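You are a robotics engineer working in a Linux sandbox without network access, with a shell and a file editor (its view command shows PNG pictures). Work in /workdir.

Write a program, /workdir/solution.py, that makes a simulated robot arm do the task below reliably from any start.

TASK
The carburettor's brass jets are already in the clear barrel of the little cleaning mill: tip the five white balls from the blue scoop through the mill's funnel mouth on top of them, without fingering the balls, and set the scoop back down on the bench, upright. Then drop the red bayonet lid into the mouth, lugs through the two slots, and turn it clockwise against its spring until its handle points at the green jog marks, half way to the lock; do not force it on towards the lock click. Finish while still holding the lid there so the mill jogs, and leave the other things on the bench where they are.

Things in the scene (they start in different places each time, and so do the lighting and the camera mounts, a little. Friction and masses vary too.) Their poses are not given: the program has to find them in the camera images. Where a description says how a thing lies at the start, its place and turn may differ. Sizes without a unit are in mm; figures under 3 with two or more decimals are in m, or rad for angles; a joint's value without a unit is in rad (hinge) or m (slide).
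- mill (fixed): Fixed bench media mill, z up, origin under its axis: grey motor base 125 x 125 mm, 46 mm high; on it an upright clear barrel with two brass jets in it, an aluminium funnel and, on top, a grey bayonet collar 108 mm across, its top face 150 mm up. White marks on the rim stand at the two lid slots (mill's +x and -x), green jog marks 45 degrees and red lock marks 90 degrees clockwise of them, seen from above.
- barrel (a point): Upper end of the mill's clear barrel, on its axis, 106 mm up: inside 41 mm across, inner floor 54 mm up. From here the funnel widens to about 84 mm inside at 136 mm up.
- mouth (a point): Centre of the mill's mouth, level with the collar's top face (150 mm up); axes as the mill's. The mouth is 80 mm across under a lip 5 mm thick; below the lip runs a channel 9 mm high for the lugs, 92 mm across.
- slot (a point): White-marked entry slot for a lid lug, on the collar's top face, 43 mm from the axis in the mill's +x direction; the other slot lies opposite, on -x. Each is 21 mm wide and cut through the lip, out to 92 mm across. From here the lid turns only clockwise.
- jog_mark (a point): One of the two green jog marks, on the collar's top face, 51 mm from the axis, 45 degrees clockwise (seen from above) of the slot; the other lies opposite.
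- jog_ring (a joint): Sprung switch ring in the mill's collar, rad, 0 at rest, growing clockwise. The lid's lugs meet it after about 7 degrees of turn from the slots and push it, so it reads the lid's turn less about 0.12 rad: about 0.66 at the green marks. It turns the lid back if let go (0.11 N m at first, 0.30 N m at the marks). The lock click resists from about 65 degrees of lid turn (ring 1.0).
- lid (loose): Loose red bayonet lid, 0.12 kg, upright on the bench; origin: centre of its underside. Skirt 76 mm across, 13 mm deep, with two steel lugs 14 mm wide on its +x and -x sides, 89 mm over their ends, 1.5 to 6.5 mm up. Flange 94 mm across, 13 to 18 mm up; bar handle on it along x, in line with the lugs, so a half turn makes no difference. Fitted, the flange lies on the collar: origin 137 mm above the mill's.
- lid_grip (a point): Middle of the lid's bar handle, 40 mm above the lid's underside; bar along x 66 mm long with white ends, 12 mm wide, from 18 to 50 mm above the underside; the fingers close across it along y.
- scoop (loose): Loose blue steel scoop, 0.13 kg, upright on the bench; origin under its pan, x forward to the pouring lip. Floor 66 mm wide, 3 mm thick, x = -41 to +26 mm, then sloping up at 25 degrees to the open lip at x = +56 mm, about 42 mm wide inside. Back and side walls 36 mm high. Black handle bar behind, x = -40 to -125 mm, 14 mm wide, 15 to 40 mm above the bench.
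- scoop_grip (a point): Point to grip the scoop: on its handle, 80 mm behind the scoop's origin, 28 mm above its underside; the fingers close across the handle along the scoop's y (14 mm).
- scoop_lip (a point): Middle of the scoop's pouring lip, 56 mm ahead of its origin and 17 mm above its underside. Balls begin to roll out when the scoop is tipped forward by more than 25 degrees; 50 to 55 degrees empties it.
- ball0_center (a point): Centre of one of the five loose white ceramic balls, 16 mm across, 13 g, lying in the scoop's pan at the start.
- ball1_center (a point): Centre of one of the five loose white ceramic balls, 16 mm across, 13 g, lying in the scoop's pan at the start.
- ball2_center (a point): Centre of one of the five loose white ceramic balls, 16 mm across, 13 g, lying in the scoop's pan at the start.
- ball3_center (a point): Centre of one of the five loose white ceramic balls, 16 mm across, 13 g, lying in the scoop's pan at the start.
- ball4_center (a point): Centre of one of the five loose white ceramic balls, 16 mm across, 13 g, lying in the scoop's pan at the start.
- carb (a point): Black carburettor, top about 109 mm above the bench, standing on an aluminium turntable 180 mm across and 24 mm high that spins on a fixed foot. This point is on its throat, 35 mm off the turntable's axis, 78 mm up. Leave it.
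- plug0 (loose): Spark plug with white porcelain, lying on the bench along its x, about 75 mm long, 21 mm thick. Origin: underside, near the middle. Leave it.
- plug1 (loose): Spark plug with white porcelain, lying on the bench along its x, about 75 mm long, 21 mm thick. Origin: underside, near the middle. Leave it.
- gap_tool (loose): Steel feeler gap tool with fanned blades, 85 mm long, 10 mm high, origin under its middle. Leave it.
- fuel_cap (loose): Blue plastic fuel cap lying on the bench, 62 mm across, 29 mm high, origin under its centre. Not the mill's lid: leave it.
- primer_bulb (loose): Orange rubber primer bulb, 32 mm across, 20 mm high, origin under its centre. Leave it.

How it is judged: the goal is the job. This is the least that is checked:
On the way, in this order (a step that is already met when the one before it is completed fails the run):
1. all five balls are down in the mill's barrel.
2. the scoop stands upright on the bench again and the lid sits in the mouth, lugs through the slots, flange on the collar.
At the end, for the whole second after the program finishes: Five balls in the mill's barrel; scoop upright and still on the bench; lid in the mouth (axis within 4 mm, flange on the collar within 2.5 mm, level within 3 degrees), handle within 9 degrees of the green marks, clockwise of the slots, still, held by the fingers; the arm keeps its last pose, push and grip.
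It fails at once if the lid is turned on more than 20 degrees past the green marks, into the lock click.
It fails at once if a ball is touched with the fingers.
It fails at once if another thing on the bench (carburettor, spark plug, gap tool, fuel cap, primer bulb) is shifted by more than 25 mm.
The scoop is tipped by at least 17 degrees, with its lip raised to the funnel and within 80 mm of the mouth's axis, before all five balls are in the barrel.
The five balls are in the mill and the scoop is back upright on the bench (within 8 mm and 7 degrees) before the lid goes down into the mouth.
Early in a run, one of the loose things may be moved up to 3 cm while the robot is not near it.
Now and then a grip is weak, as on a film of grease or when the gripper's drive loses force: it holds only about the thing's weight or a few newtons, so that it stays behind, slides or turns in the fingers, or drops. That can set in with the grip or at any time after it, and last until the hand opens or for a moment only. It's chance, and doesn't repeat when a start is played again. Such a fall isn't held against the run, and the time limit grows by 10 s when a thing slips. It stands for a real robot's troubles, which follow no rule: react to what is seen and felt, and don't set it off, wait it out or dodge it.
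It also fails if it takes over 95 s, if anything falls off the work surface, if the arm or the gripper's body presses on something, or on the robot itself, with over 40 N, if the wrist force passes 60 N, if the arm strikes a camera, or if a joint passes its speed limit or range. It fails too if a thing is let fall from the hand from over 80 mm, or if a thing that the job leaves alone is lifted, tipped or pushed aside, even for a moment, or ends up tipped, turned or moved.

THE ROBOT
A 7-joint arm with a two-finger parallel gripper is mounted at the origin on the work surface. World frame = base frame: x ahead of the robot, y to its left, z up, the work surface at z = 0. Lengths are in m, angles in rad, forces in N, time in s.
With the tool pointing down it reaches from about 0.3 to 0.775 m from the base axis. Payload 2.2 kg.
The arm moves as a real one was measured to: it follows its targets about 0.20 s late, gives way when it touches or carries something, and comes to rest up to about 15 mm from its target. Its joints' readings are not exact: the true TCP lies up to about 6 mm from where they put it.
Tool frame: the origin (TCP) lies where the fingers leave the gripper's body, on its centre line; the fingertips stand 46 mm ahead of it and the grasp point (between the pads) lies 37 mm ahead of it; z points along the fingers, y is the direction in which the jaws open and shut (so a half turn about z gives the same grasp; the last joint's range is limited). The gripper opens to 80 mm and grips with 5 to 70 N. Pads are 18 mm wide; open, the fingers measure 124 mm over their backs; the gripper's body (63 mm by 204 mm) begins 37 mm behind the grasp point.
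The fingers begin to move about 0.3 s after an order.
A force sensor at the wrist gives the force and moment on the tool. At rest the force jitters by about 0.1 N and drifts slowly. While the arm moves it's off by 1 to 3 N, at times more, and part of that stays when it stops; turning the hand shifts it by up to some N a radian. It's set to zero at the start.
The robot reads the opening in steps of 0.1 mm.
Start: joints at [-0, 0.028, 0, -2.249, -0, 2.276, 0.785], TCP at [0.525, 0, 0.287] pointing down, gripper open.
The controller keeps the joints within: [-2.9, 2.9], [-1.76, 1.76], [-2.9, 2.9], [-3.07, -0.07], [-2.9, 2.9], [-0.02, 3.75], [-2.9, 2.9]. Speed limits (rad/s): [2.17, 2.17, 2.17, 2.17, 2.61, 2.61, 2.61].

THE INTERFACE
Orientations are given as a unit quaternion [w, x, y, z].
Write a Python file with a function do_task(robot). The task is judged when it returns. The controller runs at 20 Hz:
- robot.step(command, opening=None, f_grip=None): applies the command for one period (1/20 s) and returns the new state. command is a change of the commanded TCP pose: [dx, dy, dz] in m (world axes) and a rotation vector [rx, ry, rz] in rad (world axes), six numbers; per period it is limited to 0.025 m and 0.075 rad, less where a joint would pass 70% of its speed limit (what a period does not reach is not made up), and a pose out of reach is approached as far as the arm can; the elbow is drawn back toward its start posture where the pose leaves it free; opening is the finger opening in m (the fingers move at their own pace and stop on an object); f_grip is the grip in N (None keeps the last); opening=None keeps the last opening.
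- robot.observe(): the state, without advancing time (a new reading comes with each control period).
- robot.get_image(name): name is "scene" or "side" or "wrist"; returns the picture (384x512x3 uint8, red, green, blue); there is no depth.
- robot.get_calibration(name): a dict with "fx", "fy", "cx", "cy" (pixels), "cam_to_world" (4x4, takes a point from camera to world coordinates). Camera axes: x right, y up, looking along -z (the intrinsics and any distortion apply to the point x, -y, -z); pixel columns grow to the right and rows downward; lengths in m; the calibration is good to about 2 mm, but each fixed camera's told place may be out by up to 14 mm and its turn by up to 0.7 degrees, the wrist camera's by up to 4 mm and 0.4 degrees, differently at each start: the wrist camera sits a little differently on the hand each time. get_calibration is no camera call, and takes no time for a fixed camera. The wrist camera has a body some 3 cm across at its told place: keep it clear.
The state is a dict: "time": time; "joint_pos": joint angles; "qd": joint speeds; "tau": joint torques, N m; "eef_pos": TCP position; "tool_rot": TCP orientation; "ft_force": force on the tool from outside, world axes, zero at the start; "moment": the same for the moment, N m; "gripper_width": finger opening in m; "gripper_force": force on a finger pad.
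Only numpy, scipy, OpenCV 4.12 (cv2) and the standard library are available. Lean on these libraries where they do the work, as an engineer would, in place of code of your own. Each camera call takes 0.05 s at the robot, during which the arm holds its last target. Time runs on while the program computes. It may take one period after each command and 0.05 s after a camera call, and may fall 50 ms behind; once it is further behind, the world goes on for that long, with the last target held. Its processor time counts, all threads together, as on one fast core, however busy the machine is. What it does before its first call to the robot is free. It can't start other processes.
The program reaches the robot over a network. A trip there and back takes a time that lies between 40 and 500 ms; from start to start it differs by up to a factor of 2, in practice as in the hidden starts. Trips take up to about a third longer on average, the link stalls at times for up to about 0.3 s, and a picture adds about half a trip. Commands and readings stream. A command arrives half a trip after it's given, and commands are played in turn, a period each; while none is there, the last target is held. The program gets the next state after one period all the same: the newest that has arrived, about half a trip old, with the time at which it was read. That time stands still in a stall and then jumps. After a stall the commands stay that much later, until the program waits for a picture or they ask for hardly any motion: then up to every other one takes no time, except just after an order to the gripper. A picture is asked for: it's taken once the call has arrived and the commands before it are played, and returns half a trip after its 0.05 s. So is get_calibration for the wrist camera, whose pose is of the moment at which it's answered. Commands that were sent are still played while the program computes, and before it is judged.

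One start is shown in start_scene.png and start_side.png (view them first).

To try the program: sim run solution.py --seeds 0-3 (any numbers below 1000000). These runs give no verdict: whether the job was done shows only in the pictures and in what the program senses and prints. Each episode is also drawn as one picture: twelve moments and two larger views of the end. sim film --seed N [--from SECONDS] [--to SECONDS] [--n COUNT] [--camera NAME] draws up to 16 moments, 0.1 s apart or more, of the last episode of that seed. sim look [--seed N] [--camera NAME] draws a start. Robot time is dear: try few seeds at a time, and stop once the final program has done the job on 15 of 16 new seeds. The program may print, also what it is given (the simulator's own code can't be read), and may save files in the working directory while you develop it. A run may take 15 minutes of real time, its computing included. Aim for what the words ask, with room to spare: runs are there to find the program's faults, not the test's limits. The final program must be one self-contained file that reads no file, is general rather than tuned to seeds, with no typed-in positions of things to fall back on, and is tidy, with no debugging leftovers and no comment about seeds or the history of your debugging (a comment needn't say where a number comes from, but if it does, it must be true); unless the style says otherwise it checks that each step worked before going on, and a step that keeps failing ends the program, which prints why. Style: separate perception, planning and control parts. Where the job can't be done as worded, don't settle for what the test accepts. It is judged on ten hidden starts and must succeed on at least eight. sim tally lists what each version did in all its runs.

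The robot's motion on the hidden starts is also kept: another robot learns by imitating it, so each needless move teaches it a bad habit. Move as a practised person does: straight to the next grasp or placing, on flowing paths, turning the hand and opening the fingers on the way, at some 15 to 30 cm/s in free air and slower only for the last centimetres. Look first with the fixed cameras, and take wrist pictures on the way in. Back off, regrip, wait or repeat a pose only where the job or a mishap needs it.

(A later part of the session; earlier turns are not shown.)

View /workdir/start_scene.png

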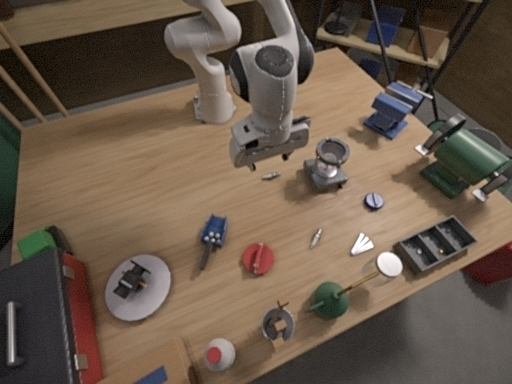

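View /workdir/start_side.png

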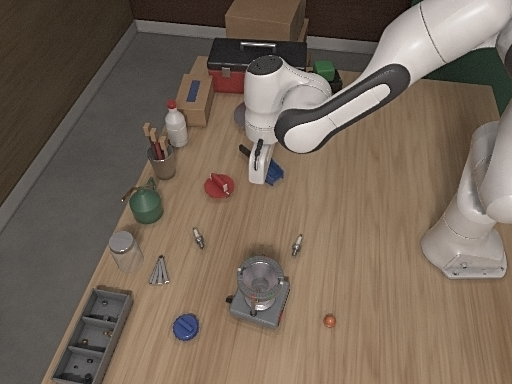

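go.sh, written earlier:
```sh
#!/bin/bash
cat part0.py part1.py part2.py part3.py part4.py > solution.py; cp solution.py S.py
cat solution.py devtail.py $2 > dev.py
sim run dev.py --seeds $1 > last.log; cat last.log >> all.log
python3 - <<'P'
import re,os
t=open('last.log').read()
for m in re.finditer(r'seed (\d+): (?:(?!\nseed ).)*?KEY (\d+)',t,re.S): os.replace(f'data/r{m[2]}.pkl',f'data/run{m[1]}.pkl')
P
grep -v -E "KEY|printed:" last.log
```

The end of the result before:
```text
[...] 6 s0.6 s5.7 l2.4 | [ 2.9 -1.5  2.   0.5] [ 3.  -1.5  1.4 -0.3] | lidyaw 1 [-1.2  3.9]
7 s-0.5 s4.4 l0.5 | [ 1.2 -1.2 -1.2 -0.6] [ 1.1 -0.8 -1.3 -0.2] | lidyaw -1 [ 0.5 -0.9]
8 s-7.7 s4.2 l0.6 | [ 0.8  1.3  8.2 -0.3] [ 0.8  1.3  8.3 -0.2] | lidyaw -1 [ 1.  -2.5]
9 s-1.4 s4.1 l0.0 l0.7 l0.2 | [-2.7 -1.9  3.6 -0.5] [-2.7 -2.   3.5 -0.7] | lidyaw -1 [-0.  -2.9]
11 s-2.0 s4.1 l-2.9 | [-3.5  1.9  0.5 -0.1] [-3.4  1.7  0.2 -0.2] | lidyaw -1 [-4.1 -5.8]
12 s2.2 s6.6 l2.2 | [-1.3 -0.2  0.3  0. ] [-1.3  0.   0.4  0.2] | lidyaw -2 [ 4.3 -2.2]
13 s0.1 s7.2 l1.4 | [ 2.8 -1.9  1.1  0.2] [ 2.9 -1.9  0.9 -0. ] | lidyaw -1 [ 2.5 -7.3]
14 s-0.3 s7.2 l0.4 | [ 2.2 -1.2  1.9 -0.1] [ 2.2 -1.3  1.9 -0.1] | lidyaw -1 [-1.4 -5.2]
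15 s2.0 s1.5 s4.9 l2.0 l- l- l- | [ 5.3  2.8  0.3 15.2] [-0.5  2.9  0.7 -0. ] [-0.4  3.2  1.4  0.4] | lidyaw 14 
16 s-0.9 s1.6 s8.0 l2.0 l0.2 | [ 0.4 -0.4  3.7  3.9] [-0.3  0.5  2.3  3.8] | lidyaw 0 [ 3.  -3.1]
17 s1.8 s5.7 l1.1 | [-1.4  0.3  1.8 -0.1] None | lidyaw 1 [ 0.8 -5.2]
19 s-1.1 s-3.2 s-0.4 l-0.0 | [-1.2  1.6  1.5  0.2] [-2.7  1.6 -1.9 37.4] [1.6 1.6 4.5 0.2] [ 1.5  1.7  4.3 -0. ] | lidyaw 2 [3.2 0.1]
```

```bash
cd /workdir && wc -l part*.py && cat part0.py part1.py
```

```bash
cd /workdir && cat part2.py part3.py
```

```bash
cd /workdir && cat part4.py; cat go.sh devtail.py; cat balls.py
```

```text
  108 part0.py
  514 part1.py
  234 part2.py
  216 part3.py
  255 part4.py
 1327 total
"""Tip the balls from the scoop into the mill, then fit the lid and hold it at the jog marks.

The file has four parts: perception (pictures to poses), planning (poses to paths),
control (paths to robot commands) and the task that strings them together.
Poses are 4x4 matrices; lengths are in m unless multiplied by MM.
"""
from collections import deque
from dataclasses import dataclass
from functools import cached_property
from itertools import accumulate, product

import cv2
import numpy as np
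from scipy import ndimage
from scipy.spatial.transform import Rotation, Slerp

MM = 1e-3
DEG = np.pi / 180
UP = np.array([0.0, 0.0, 1.0])
inv = np.linalg.inv
norm = np.linalg.norm


class Failure(Exception):
    """A step that cannot be completed; the message says why."""


class Mishap(Exception):
    """Something went wrong that another attempt may put right."""


class Missing(Mishap):
    """A thing is not where it was expected."""


def pose(xyz=(0, 0, 0), rotvec=(0, 0, 0)):
    T = np.eye(4)
    T[:3, :3] = cv2.Rodrigues(np.array(rotvec, float))[0]
    T[:3, 3] = xyz
    return T


def upright(xyz, yaw):
    return pose(xyz, yaw * UP)


def pitched(angle):
    return pose(rotvec=(0, angle, 0))


def raised(T, height):
    return pose(height * UP) @ T


def apply(T, points):
    return points @ T[:3, :3].T + T[:3, 3]


def rotvec_of(matrix):
    return Rotation.from_matrix(matrix[:3, :3]).as_rotvec()


def difference(target, T):
    """Shift and rotation vector, in world axes, that take T to target."""
    return np.r_[target[:3, 3] - T[:3, 3], rotvec_of(target[:3, :3] @ T[:3, :3].T)]


def displaced(T, change):
    """The inverse of difference: T shifted, and turned about its own origin."""
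    out = pose(T[:3, 3] + change[:3], change[3:])
    out[:3, :3] = out[:3, :3] @ T[:3, :3]
    return out


def yaw_of(T):
    return np.arctan2(T[1, 0] - T[0, 1], T[0, 0] + T[1, 1])


def tilt_of(T):
    return np.arccos(np.clip(T[2, 2], -1, 1))


def wrap(angle, period=2 * np.pi):
    return (angle + period / 2) % period - period / 2


# Modified Denavit-Hartenberg rows of the arm: a, d, alpha in quarter turns.
LINKS = ((0, 0.333, 0), (0, 0, -1), (0, 0.316, 1), (0.0825, 0, 1), (-0.0825, 0.384, -1),
         (0, 0, 1), (0.088, 0, 1))
LINK_FRAMES = np.array([pose((a, 0, 0), (quarters * np.pi / 2, 0, 0)) @ pose((0, 0, d))
                        for a, d, quarters in LINKS])
FLANGE_TO_TCP = upright((0, 0, 0.173), -np.pi / 4)
# True joint angles less their readings, from a hand-eye calibration of this arm.
JOINT_OFFSETS = np.array([0.2, 0.2, 0.05, 0.0, 1.27, -0.43, 1.1]) * DEG


def kinematics(readings):
    """True TCP pose, its Jacobian and the joints' positions for the given joint readings."""
    angles = readings + JOINT_OFFSETS
    turns = np.tile(np.eye(4), (7, 1, 1))
    turns[:, 0, 0] = turns[:, 1, 1] = np.cos(angles)
    turns[:, 1, 0], turns[:, 0, 1] = np.sin(angles), -np.sin(angles)
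    frames = np.array(list(accumulate(LINK_FRAMES @ turns, np.matmul)))
    hand = frames[-1] @ FLANGE_TO_TCP
    axes, origins = frames[:, :3, 2], frames[:, :3, 3]
    return hand, np.hstack([np.cross(axes, hand[:3, 3] - origins), axes]).T, origins


# ---------------------------------------------------------------------------------------
# Perception
# ---------------------------------------------------------------------------------------

def box(x, y, z):
    """All combinations of the given coordinates (mm), as points in m."""
    return np.array(list(product(x, y, z)), float) * MM


def ring(radius, heights, count=48):
    """Points (m) on circles about the z axis; radius and heights in mm."""
    a = np.arange(count) * 2 * np.pi / count
    return np.vstack([np.c_[radius * np.cos(a), radius * np.sin(a), np.full(count, z)]
                      for z in heights]) * MM


def join(*points):
    return np.vstack(points)


def turned(points, *degrees):
    return [apply(upright((0, 0, 0), d * DEG), points) for d in degrees]


@dataclass
class Outline:
    """Convex parts whose joint silhouette stands out from its background in one cue."""
    cue: str
    parts: list
    hidden_by: tuple = ()
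    spacing: float = 5.0


@dataclass
class Shape:
    """What a thing looks like. A probe is (cue, weight, points): the cue is expected to be
    high at those points where the weight is positive, and low where it is negative."""
    name: str
    outlines: list
    probes: list
    round_probes: list = ()
    symmetry: float = np.pi


def scoop_shape():
    """Sized to the outline that the cameras see, with its rounded edges."""
    pan = box((-40, 5), (-33, 33), (0, 37))
    floor = box((-40, 26), (-30, 30), (0, 3))
    slope = join(box((26,), (-29, 29), (0, 3)), box((57,), (-22, 22), (14, 17)))
    wall = join(box((5,), (30, 33), (3, 37)), box((55.5,), (21.5, 24.5), (14, 37)))
    pan_parts = [pan, floor, slope, wall, wall * (1, -1, 1)]
    handle = join(box((-121, -40), (-6.5, 6.5), (15, 38)), box((-121, -40), (-4.5, 4.5), (13, 40)))
    inside = join(box((-36, -10, 15), (-28, 28), (28,)), box((32, 49), (-15, 0, 15), (18,)))
    along = (-55, -70, -85, -100, -115)
    around = join(box((-30, 0, 30), (-58, 58), (20,)), box((78,), (-20, 0, 20), (20,)),
                  box((-62,), (-30, 30), (20,)))
    return Shape(
        "scoop",
        [Outline("cold", pan_parts, (handle,)), Outline("dark", [handle], pan_parts)],
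        [("blue", 0.6, inside), ("cold", 0.8, inside), ("blue", -0.6, around),
         ("cold", -0.4, around),
         ("dark", 1.0, box(along, (-3, 3), (30,))),
         ("dark", -1.0, box(along, (-22, 22), (30,)))],
        [("blue", 1.0, join(ring(15, [20], 4), ring(30, [20], 10))),
         ("blue", -1.0, ring(75, [20], 12))],
        2 * np.pi)


def lid_shape():
    bar = box((-33, 33), (-6, 6), (18, 50))
    pointers = turned(box((34, 47), (-1.75, 1.75), (18.3,)), 0, 180)
    disc = [("red", 1.0, join(ring(18, [25], 6), ring(38, [18], 12))),
            ("red", -1.0, ring(62, [18], 14))]
    white = join(box((-44, -38, 38, 44), (0,), (18,)), box((-33, 33), (0,), (28, 38, 48)))
    return Shape(
        "lid",
        [Outline("red", [ring(47, [13, 18], 72), ring(38, [0]), bar]),
         Outline("pale", pointers, (bar,), 2.0)],
        disc + [("pale", 0.5, white)], disc)


BASE_TOP = join(box((-60, 60), (-55, 55), (44,)), box((-55, 55), (-60, 60), (44,)))
BASE_SIDES = box((-58, 58), (-58, 58), (0, 38))
COLUMN = join(ring(54, [134, 150], 24), ring(44, [46], 24))
RIM = Outline("cold", [ring(54, [150], 72)], (BASE_TOP, ring(52, [134, 146], 24)))


def mill_shape():
    """The far edges of the mill's top faces; its glossy sides take on the bench's colour."""
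    top = ("cold", 1.0, join(ring(46, [150], 12), ring(20, [150], 4)))
    sides = join(*turned(box((76,), (-45, 0, 45), (20,)), 0, 90, 180, 270))
    return Shape(
        "mill",
        [Outline("cold", [BASE_TOP], (COLUMN, BASE_SIDES)), RIM],
        [top, ("cold", 1.0, box((-54, 0, 54), (-54, 0, 54), (40,))), ("cold", -1.5, sides),
         ("cold", -0.5, ring(68, [150], 12))],
        [top, ("cold", 1.0, ring(52, [40], 12)), ("cold", -1.5, ring(105, [30], 16)),
         ("cold", -0.5, ring(72, [150], 12))],
        np.pi / 2)


def collar_shape():
    """The mill's rim and its white, green and red marks."""
    mark = box((47.7, 54.3), (-3.3, 3.3), (150.5,))
    spot = box((49, 53), (-2, 2), (150.5,))
    beside = box((51,), (-8, 8), (150,))
    cues = {"white": 0, "green": -45, "red": -90}
    outlines = [Outline(cue, turned(mark, a, a + 180), spacing=2.0) for cue, a in cues.items()]
    probes = [(cue, weight, join(*turned(points, a, a + 180)))
              for cue, a in cues.items() for weight, points in ((1.0, spot), (-1.0, beside))]
    return Shape("mill's collar", [*outlines, RIM], probes)


SCOOP, LID, MILL, COLLAR = scoop_shape(), lid_shape(), mill_shape(), collar_shape()
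TURNTABLE = Shape(
    "carburettor's turntable", [],
    [("cold", 1.0, ring(78, [24], 20)), ("cold", -1.0, ring(108, [12], 20)),
     ("dark", 0.5, ring(15, [70], 6))],
    [("cold", 1.0, ring(72, [24], 16)), ("cold", -1.0, ring(115, [12], 16))], 12 * DEG)
MILL_TOP_FACES = Shape("mill", [Outline("lit", [BASE_TOP], (COLUMN,)), RIM], [])


class View:
    """One picture with its camera pose, and colour cues from 0 to 1 worked out on demand."""

    def __init__(self, image, calibration, camera, wood=None):
        self.rgb = cv2.GaussianBlur(image.astype(np.float32), (0, 0), 0.7)
        self.focal = np.array([calibration["fx"], -calibration["fy"]])
        self.centre = np.array([calibration["cx"], calibration["cy"]]) - 0.5
        self.camera = np.array(camera, float)
        self.clear = np.ones(image.shape[:2], np.float32)
        self.r, self.g, self.b = cv2.split(self.rgb)
        self.total = self.r + self.g + self.b + 10
        self.wood = wood or self._wood_colour()

    def _wood_colour(self):
        """Warmth and brightness of the bench, which fills most of the picture's middle."""
        middle = np.s_[96:288:4, 128:384:4]
        total = self.total[middle]
        return (float(np.median((self.r[middle] - self.b[middle]) / total)),
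                float(np.median(total)))

    @cached_property
    def warmth(self):
        return (self.r - self.b) / (self.total * self.wood[0])

    @cached_property
    def redness(self):
        return (self.r - self.g) / self.total

    @cached_property
    def cold(self):
        return np.clip((0.9 - self.warmth) / 0.5, 0, 1)

    @cached_property
    def blue(self):
        return np.clip((0.2 - self.warmth) / 0.5, 0, 1)

    @cached_property
    def red(self):
        return np.clip((self.redness - 0.11) / 0.09, 0, 1)

    @cached_property
    def pale(self):
        return np.clip((0.2 - self.redness) / 0.14, 0, 1)

    @cached_property
    def green(self):
        return np.clip(((self.g - cv2.max(self.r, self.b)) / self.total - 0.015) / 0.06, 0, 1)

    @cached_property
    def dark(self):
        return np.clip((0.95 - self.total / self.wood[1]) / 0.6, 0, 1) * (0.6 + 0.4 * self.cold)

    @cached_property
    def lit(self):
        """Falls from a grey top face both to the bench and to the face's own darker side."""
        return 2.5 * np.minimum(self.total / self.wood[1], 0.7) - np.minimum(self.warmth, 1.2)

    @cached_property
    def white(self):
        lowest = cv2.min(cv2.min(self.r, self.g), self.b)
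        return np.clip((lowest / (cv2.blur(lowest, (51, 51)) + 5) - 1.1) / 0.4, 0, 1)

    def project(self, points):
        local = apply(inv(self.camera), points)
        return self.centre + self.focal * local[..., :2] / np.maximum(-local[..., 2:], 1e-3)

    def pixels_per_metre(self, point):
        return self.focal[0] / norm(point - self.camera[:3, 3])

    @staticmethod
    def sample(picture, uv):
        """Values of a picture at a 2-D array of pixel positions; 0 outside it."""
        return cv2.remap(picture, uv.astype(np.float32), None, cv2.INTER_LINEAR)

    def silhouette(self, T, parts):
        mask = np.zeros(self.clear.shape, np.uint8)
        for part in parts:
            corners = np.round(self.project(apply(T, part)) * 16).astype(np.int32)
            cv2.fillConvexPoly(mask, cv2.convexHull(corners), 1, shift=4)
        return mask

    def hide(self, T, parts, margin=2):
        """Marks the pixels covered by parts as telling nothing about what lies behind."""
        mask = cv2.dilate(self.silhouette(T, parts), np.ones((2 * margin + 1,) * 2, np.uint8))
        self.clear = self.clear * (1 - mask)


def probe_scores(view, probes, poses):
    """For each of an array of poses, how well it explains the view and how much of it is seen."""
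    scores, seen = np.zeros(len(poses)), np.zeros(len(poses))
    for cue, weight, points in probes:
        world = points @ poses[:, :3, :3].transpose(0, 2, 1) + poses[:, None, :3, 3]
        uv = view.project(world)
        clear = view.sample(view.clear, uv)
        scores += weight * (view.sample(getattr(view, cue), uv) * clear).mean(axis=1)
        seen += clear.mean(axis=1) / len(probes)
    return scores, seen


def poses_around(T, reach, step, yaws):
    """Copies of T shifted over a square grid and turned by each of yaws: (yaw, shift, 4, 4)."""
    offsets = np.arange(-reach, reach + step / 2, step)
    poses = np.array([T @ upright((0, 0, 0), yaw) for yaw in yaws])
    poses = np.repeat(poses[:, None], len(offsets) ** 2, axis=1)
    poses[:, :, :2, 3] += np.array(list(product(offsets, offsets)))
    return poses


def search_near(shape, views, T, reach, step, yaws):
    """Best pose near T and its score. The views share the turn, but each may have its own
    shift, as their cameras' told places disagree."""
    poses = poses_around(T, reach, step, yaws)
    results = np.array([probe_scores(v, shape.probes, poses.reshape(-1, 4, 4)) for v in views])
    scores, seen = results.reshape(len(views), 2, len(yaws), -1).swapaxes(0, 1)
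    turn = scores.max(axis=2).sum(axis=0).argmax()
    best = scores[:, turn].max(axis=1)
    found = poses[turn, scores[:, turn].argmax(axis=1)]
    result = found[0].copy()
    result[:3, 3] = np.average(found[:, :3, 3], axis=0, weights=np.maximum(best, 0.01) ** 3)
    return result, best.sum() / max(seen[:, turn].mean(axis=1).sum(), 1.0)


def search_bench(shape, views):
    """Rough pose of a thing standing anywhere within the arm's reach."""
    step = 14 * MM
    x, y = np.meshgrid(np.arange(0.25, 0.8, step), np.arange(-0.56, 0.56, step))
    poses = np.tile(np.eye(4), (x.size, 1, 1))
    poses[:, 0, 3], poses[:, 1, 3] = x.ravel(), y.ravel()
    results = np.array([probe_scores(v, shape.round_probes, poses) for v in views])
    scores, seen = results.reshape(len(views), 2, *x.shape).swapaxes(0, 1)
    score = ndimage.maximum_filter(scores, (1, 2, 2)).sum(axis=0) / np.maximum(seen.sum(axis=0), 1)
    score[(np.hypot(x, y) < 0.3) | (np.hypot(x, y) > 0.85)] = -np.inf
    yaws = np.arange(-shape.symmetry / 2, shape.symmetry / 2, 12 * DEG)
    candidates = []
    for _ in range(4):
        i = score.argmax()
        candidates.append(search_near(shape, views, poses[i], 24 * MM, 6 * MM, yaws))
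        score[np.hypot(x - x.flat[i], y - y.flat[i]) < 0.07] = -np.inf
    return max(candidates, key=lambda c: c[1])


def inside_hull(hull, uv):
    edges = np.roll(hull, -1, axis=0) - hull
    offsets = uv[:, None] - hull
    return (edges[:, 0] * offsets[..., 1] - edges[:, 1] * offsets[..., 0] >= 0).all(axis=1)


def outline_points(view, T, outline):
    """Points of the thing on its visible silhouette, their pixels and outward normals."""
    hulls = []
    for part in [*outline.parts, *outline.hidden_by]:
        uv = view.project(apply(T, part))
        order = cv2.convexHull(uv.astype(np.float32), returnPoints=False).ravel()
        hulls.append((part[order], uv[order]))
    points, normals = [], []
    for corners, uv in hulls[:len(outline.parts)]:
        edges = np.roll(uv, -1, axis=0) - uv
        lengths = norm(edges, axis=1)
        ends = np.cumsum(lengths)
        along = np.linspace(0, ends[-1], int(np.clip(ends[-1] / outline.spacing, 8, 300)),
                            endpoint=False)
        i = np.searchsorted(ends, along, side="right")
        back = ((ends[i] - along) / lengths[i])[:, None]
        points.append(back * corners[i] + (1 - back) * np.roll(corners, -1, axis=0)[i])
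        normals.append(edges[i, ::-1] * (1, -1) / lengths[i, None])
    points, normals = np.vstack(points), np.vstack(normals)
    uv = view.project(apply(T, points))
    keep = view.sample(view.clear, uv[None])[0] > 0.99
    for _, hull in hulls:
        keep &= ~inside_hull(hull, uv + 1.5 * normals)
    return points[keep], uv[keep], normals[keep]


def match_edges(view, T, outline, reach):
    """Looks along each outline normal for the edge at which the cue falls. Returns the matched
    points, their normals, the pixels from outline to edge, and how many were looked for."""
    points, uv, normals = outline_points(view, T, outline)
    if not len(points):
        return points, normals, np.zeros(0), 0
    span = int(np.clip(reach * view.pixels_per_metre(T[:3, 3]), 2, 40))
    steps = np.arange(-span - 3, span + 4)
    lines = uv[:, None] + steps[:, None] * normals[:, None]
    colour = view.sample(view.rgb, lines)
    cue = view.sample(getattr(view, outline.cue), lines)
    clear = view.sample(view.clear, lines) > 0.99
    gradient = norm(colour[:, 2:] - colour[:, :-2], axis=2)
    fall = (cue[:, :-6] + cue[:, 1:-5] - cue[:, 5:-1] - cue[:, 6:]) / 2
    before, here, after = gradient[:, 1:-3], gradient[:, 2:-2], gradient[:, 3:-1]
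    usable = (fall > 0.22) & (here >= before) & (here > after) & clear[:, :-6] & clear[:, 6:]
    strength = usable * fall * np.sqrt(here) / (1 + 0.5 * (steps[3:-3] / span) ** 2)
    rows = np.flatnonzero(strength.max(axis=1) > 0)
    at = rows, strength[rows].argmax(axis=1)
    peak = 0.5 * (before[at] - after[at]) / (before[at] - 2 * here[at] + after[at])
    return points[rows], normals[rows], at[1] - span + peak, len(points)


@dataclass
class Sighting:
    """A thing's pose with its spread (shift and turn, in the thing's axes) before the fit, and
    after the fit the share and number of its outline points that lie on an edge."""
    shape: Shape
    pose: np.ndarray
    spread: np.ndarray
    support: float = 0.0
    count: int = 0


def spread(shift_mm, turn_deg):
    return np.r_[np.multiply(shift_mm, MM), np.multiply(turn_deg, DEG)]


def fit(sightings, views, reaches_mm, camera_spreads=None):
    """Moves the things, and the cameras if they are given spreads, until the outlines lie on
    the edges in the pictures: one robust linearised step for each search reach. A reach is one
    number or one for each view, where 0 leaves the view out."""
    scale = np.concatenate([s.spread for s in sightings] + (camera_spreads or []))
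    moved = np.zeros(len(scale))
    for reach in reaches_mm:
        reach = np.broadcast_to(reach, len(views)) * MM
        rows, gaps = [np.eye(len(scale))], [-moved]
        for i, s in enumerate(sightings):
            s.count = looked_for = 0
            for (j, view), outline in product(enumerate(views), s.shape.outlines):
                if not reach[j]:
                    continue
                points, normals, gap, total = match_edges(view, s.pose, outline, reach[j])
                s.count += int(np.sum(np.abs(gap) < 1.5))
                looked_for += total
                to_camera = inv(view.camera) @ s.pose
                local = apply(to_camera, points)
                slope = normals * view.focal / -local[:, 2:]
                slope = np.c_[slope, np.sum(slope * local[:, :2], axis=1) / -local[:, 2]]
                own = slope @ to_camera[:3, :3]
                block = np.zeros((len(gap), len(scale)))
                block[:, 6 * i:6 * i + 6] = np.c_[own, np.cross(points, own)]
                if camera_spreads:
                    k = 6 * (len(sightings) + j)
                    block[:, k:k + 6] = -np.c_[slope, np.cross(local, slope)]
                rows.append(block * scale / 1.5)
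                gaps.append(gap / 1.5)
            s.support = s.count / max(looked_for, 1)
        A, b = np.vstack(rows), np.concatenate(gaps)
        weights = np.ones(len(b))
        for _ in range(5):
            step = np.linalg.solve(A.T @ (A * weights[:, None]), A.T @ (b * weights))
            weights[len(scale):] = 1 / (1 + ((A @ step - b)[len(scale):] / 0.6) ** 2)
        moved += step
        changes = [pose(c[:3], c[3:]) for c in (step * scale).reshape(-1, 6)]
        for s, change in zip(sightings, changes):
            s.pose = s.pose @ change
        for view, change in zip(views, changes[len(sightings):]):
            view.camera = view.camera @ change


MIN_BALL_EVIDENCE = 0.95
MIN_BENCH_SCORE = 0.7
ON_BENCH = spread((30, 30, 0.1), (0.1, 0.1, 20))
FIXED_CAMERA = spread((6, 6, 6), (0.3, 0.3, 0.3))
WRIST_CAMERA = spread((1, 1, 2), (0.2, 0.2, 0.2))


@dataclass
class Bench:
    """Where the things were last seen."""
    mill: np.ndarray
    scoop: np.ndarray
    lid: np.ndarray
    turntable: np.ndarray


def survey(scene, side, wrist):
    """Finds the things on the bench. The same fit corrects the fixed cameras' told poses, by
    what they see in common with the wrist camera."""
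    sightings = []
    for shape in (MILL, SCOOP, LID):
        T, score = search_bench(shape, [scene, side])
        if score < MIN_BENCH_SCORE:
            raise Failure(f"cannot find the {shape.name} on the bench")
        sightings.append(Sighting(shape, T, ON_BENCH))
    views, cameras = [scene, side, wrist], [FIXED_CAMERA, FIXED_CAMERA, WRIST_CAMERA]
    fit(sightings, views, [(18, 18, 0), (10, 10, 0), (8, 8, 22), (8, 8, 12), 6, 5], cameras)
    mill, scoop, lid = sightings
    mill.shape = MILL_TOP_FACES
    turns = np.arange(-90, 90, 4) * DEG
    lid.pose = lid.pose @ upright((0, 0, 0), turns[np.argmax(sum(
        probe_scores(view, LID.probes, poses_around(lid.pose, 0, MM, turns)[:, 0])[0]
        for view in views))])
    fit(sightings, views, [(3, 3, 6), (3, 3, 4), 3], cameras)
    # The square base leaves a quarter turn open, which the marks settle.
    options = [mill.pose @ upright((0, 0, 0), turn) for turn in (0, np.pi / 2)]
    marks = [search_near(COLLAR, [scene, side], T, 6 * MM, 2 * MM, [0])[1] for T in options]
    turntable, _ = search_bench(TURNTABLE, [scene, side])
    return Bench(options[np.argmax(marks)], scoop.pose, lid.pose, turntable)


def arm_parts(readings):
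    """Rough convex hulls of the arm's links and the hand, in the world."""
    hand, _, joints = kinematics(readings)
    knuckle = join(ring(72, [0], 8), ring(50, [-55, 55], 8))
    chain = [joints[1], joints[3], joints[4], joints[6], apply(hand, -0.09 * UP)]
    links = [join(a + knuckle, b + knuckle * size)
             for a, b, size in zip(chain, chain[1:], (1, 1, 1, 0.7))]
    return [*links, apply(hand, box((-35, 35), (-105, 105), (-70, 0))),
            apply(hand, box((-12, 12), (-62, 62), (0, 48))),
            apply(hand, box((30, 85), (-20, 30), (-65, -30)))]


def finger_parts(opening):
    """The fingers in the tool frame, with a margin for the camera's place on the hand."""
    inner = opening / MM / 2 - 4
    finger = join(box((-12, 12), (inner, inner + 20), (48,)),
                  box((-14, 14), (inner, inner + 34), (5,)))
    return [finger, finger * (1, -1, 1)]


def find_standing(shape, view, expected):
    """A thing standing upright within some centimetres of the expected pose, or None."""
    yaws = np.arange(-24, 25, 8) if shape is SCOOP else np.arange(-88, 90, 8)
    T, _ = search_near(shape, [view], expected, 42 * MM, 6 * MM, yaws * DEG)
    seen = Sighting(shape, T, spread((20, 20, 5), (0.4, 0.4, 15)))
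    fit([seen], [view], (9, 6, 4, 2.5, 2))
    if seen.support < 0.45 or seen.count < 40:
        return None
    return upright(seen.pose[:3, 3], yaw_of(seen.pose))


def find_held(shape, view, expected, pivot):
    """A thing between the fingers, which may have swung about the pivot and slid; or None."""
    swings = (0, 10, 20, 32, 45) if shape is SCOOP else (0, 0, 12, -12, 24, -24)
    results = []
    for i, swing in enumerate(swings):
        T = expected @ pose(pivot - 4 * MM * UP * (i > 0)) @ pitched(swing * DEG) @ pose(-pivot)
        results.append(Sighting(shape, T, spread((4, 3, 4), (0.5, 4, 0.5))))
        fit(results[-1:], [view], (7, 4, 2.5, 1.5, 1))
        if results[-1].support > 0.55:
            break
    seen = max(results, key=lambda s: s.support)
    return seen.pose if seen.support > 0.35 and seen.count > 15 else None


def find_collar(view, expected):
    """The mill's pose from its marks and rim, close up; or None."""
    T, _ = search_near(COLLAR, [view], expected, 16 * MM, 2 * MM, np.arange(-6, 7, 2) * DEG)
    seen = Sighting(COLLAR, T, spread((10, 10, 4), (0.2, 0.2, 10)))
    fit([seen], [view], (4, 3, 2, 1.5, 1))
    if seen.support < 0.4 or seen.count < 25:
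        return None
    return upright(seen.pose[:3, 3], yaw_of(seen.pose))


def balls_in_pan(view, scoop):
    """Whether a colourless patch of about a ball's size shows inside the blue pan."""
    pan = view.silhouette(scoop, [join(box((-34, 12), (-26, 26), (11, 30)),
                                       box((40,), (-18, 18), (17,)))])
    handle = view.silhouette(scoop, SCOOP.outlines[1].parts)
    ball = ((pan > handle) & (view.clear > 0) & (np.abs(view.warmth - 0.25) < 0.45)
            & (view.total > 0.5 * view.wood[1]))
    size = int(9 * MM * view.pixels_per_metre(scoop[:3, 3])) | 1
    core = cv2.getStructuringElement(cv2.MORPH_ELLIPSE, (size, size))
    return bool(cv2.erode(ball.astype(np.uint8), core).any())


def ball_evidence(view, mill):
    """Summed roundness of the three most ball-like outlines down in the barrel. The balls hide
    one another, so this tells a filled barrel from an empty one but is no count."""
    light = np.log(view.total)
    slope = cv2.merge([cv2.Scharr(light, -1, 1, 0), cv2.Scharr(light, -1, 0, 1)])
    opening = view.silhouette(mill, [ring(18.5, [106])]) * view.clear
    across = np.arange(-14, 15)
    centres = box(across, across, (64, 78))
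    centres = apply(mill, centres[norm(centres[:, :2], axis=1) < 14.5 * MM])
    radii = 8.1 * MM * view.focal[0] / norm(centres - view.camera[:3, 3], axis=1)
    rays = ring(1, [0], 32)[:, :2] / MM
    uv = view.project(centres)
    rims = uv[:, None] + radii[:, None, None] * rays
    gradient, seen = view.sample(slope, rims), view.sample(opening, rims)
    radial, whole = np.sum(gradient * rays, axis=2) ** 2, np.sum(gradient**2, axis=2)
    roundness = np.maximum((4 * radial - 3 * whole) / (whole + 0.4), -0.3)
    scores = np.sum(roundness * seen, axis=1) / np.maximum(seen.sum(axis=1), 24)
    evidence = 0.0
    for _ in range(3):
        best = scores.argmax()
        evidence += scores[best]
        scores[norm(uv - uv[best], axis=1) < 1.1 * radii[best]] = -1
    return evidence


def has_slipped(change, pivot):
    """Whether a change of a held thing's pose is more than the camera's error."""
    return tilt_of(change) > 5.5 * DEG or norm(apply(change, pivot) - pivot) > 10 * MM
```

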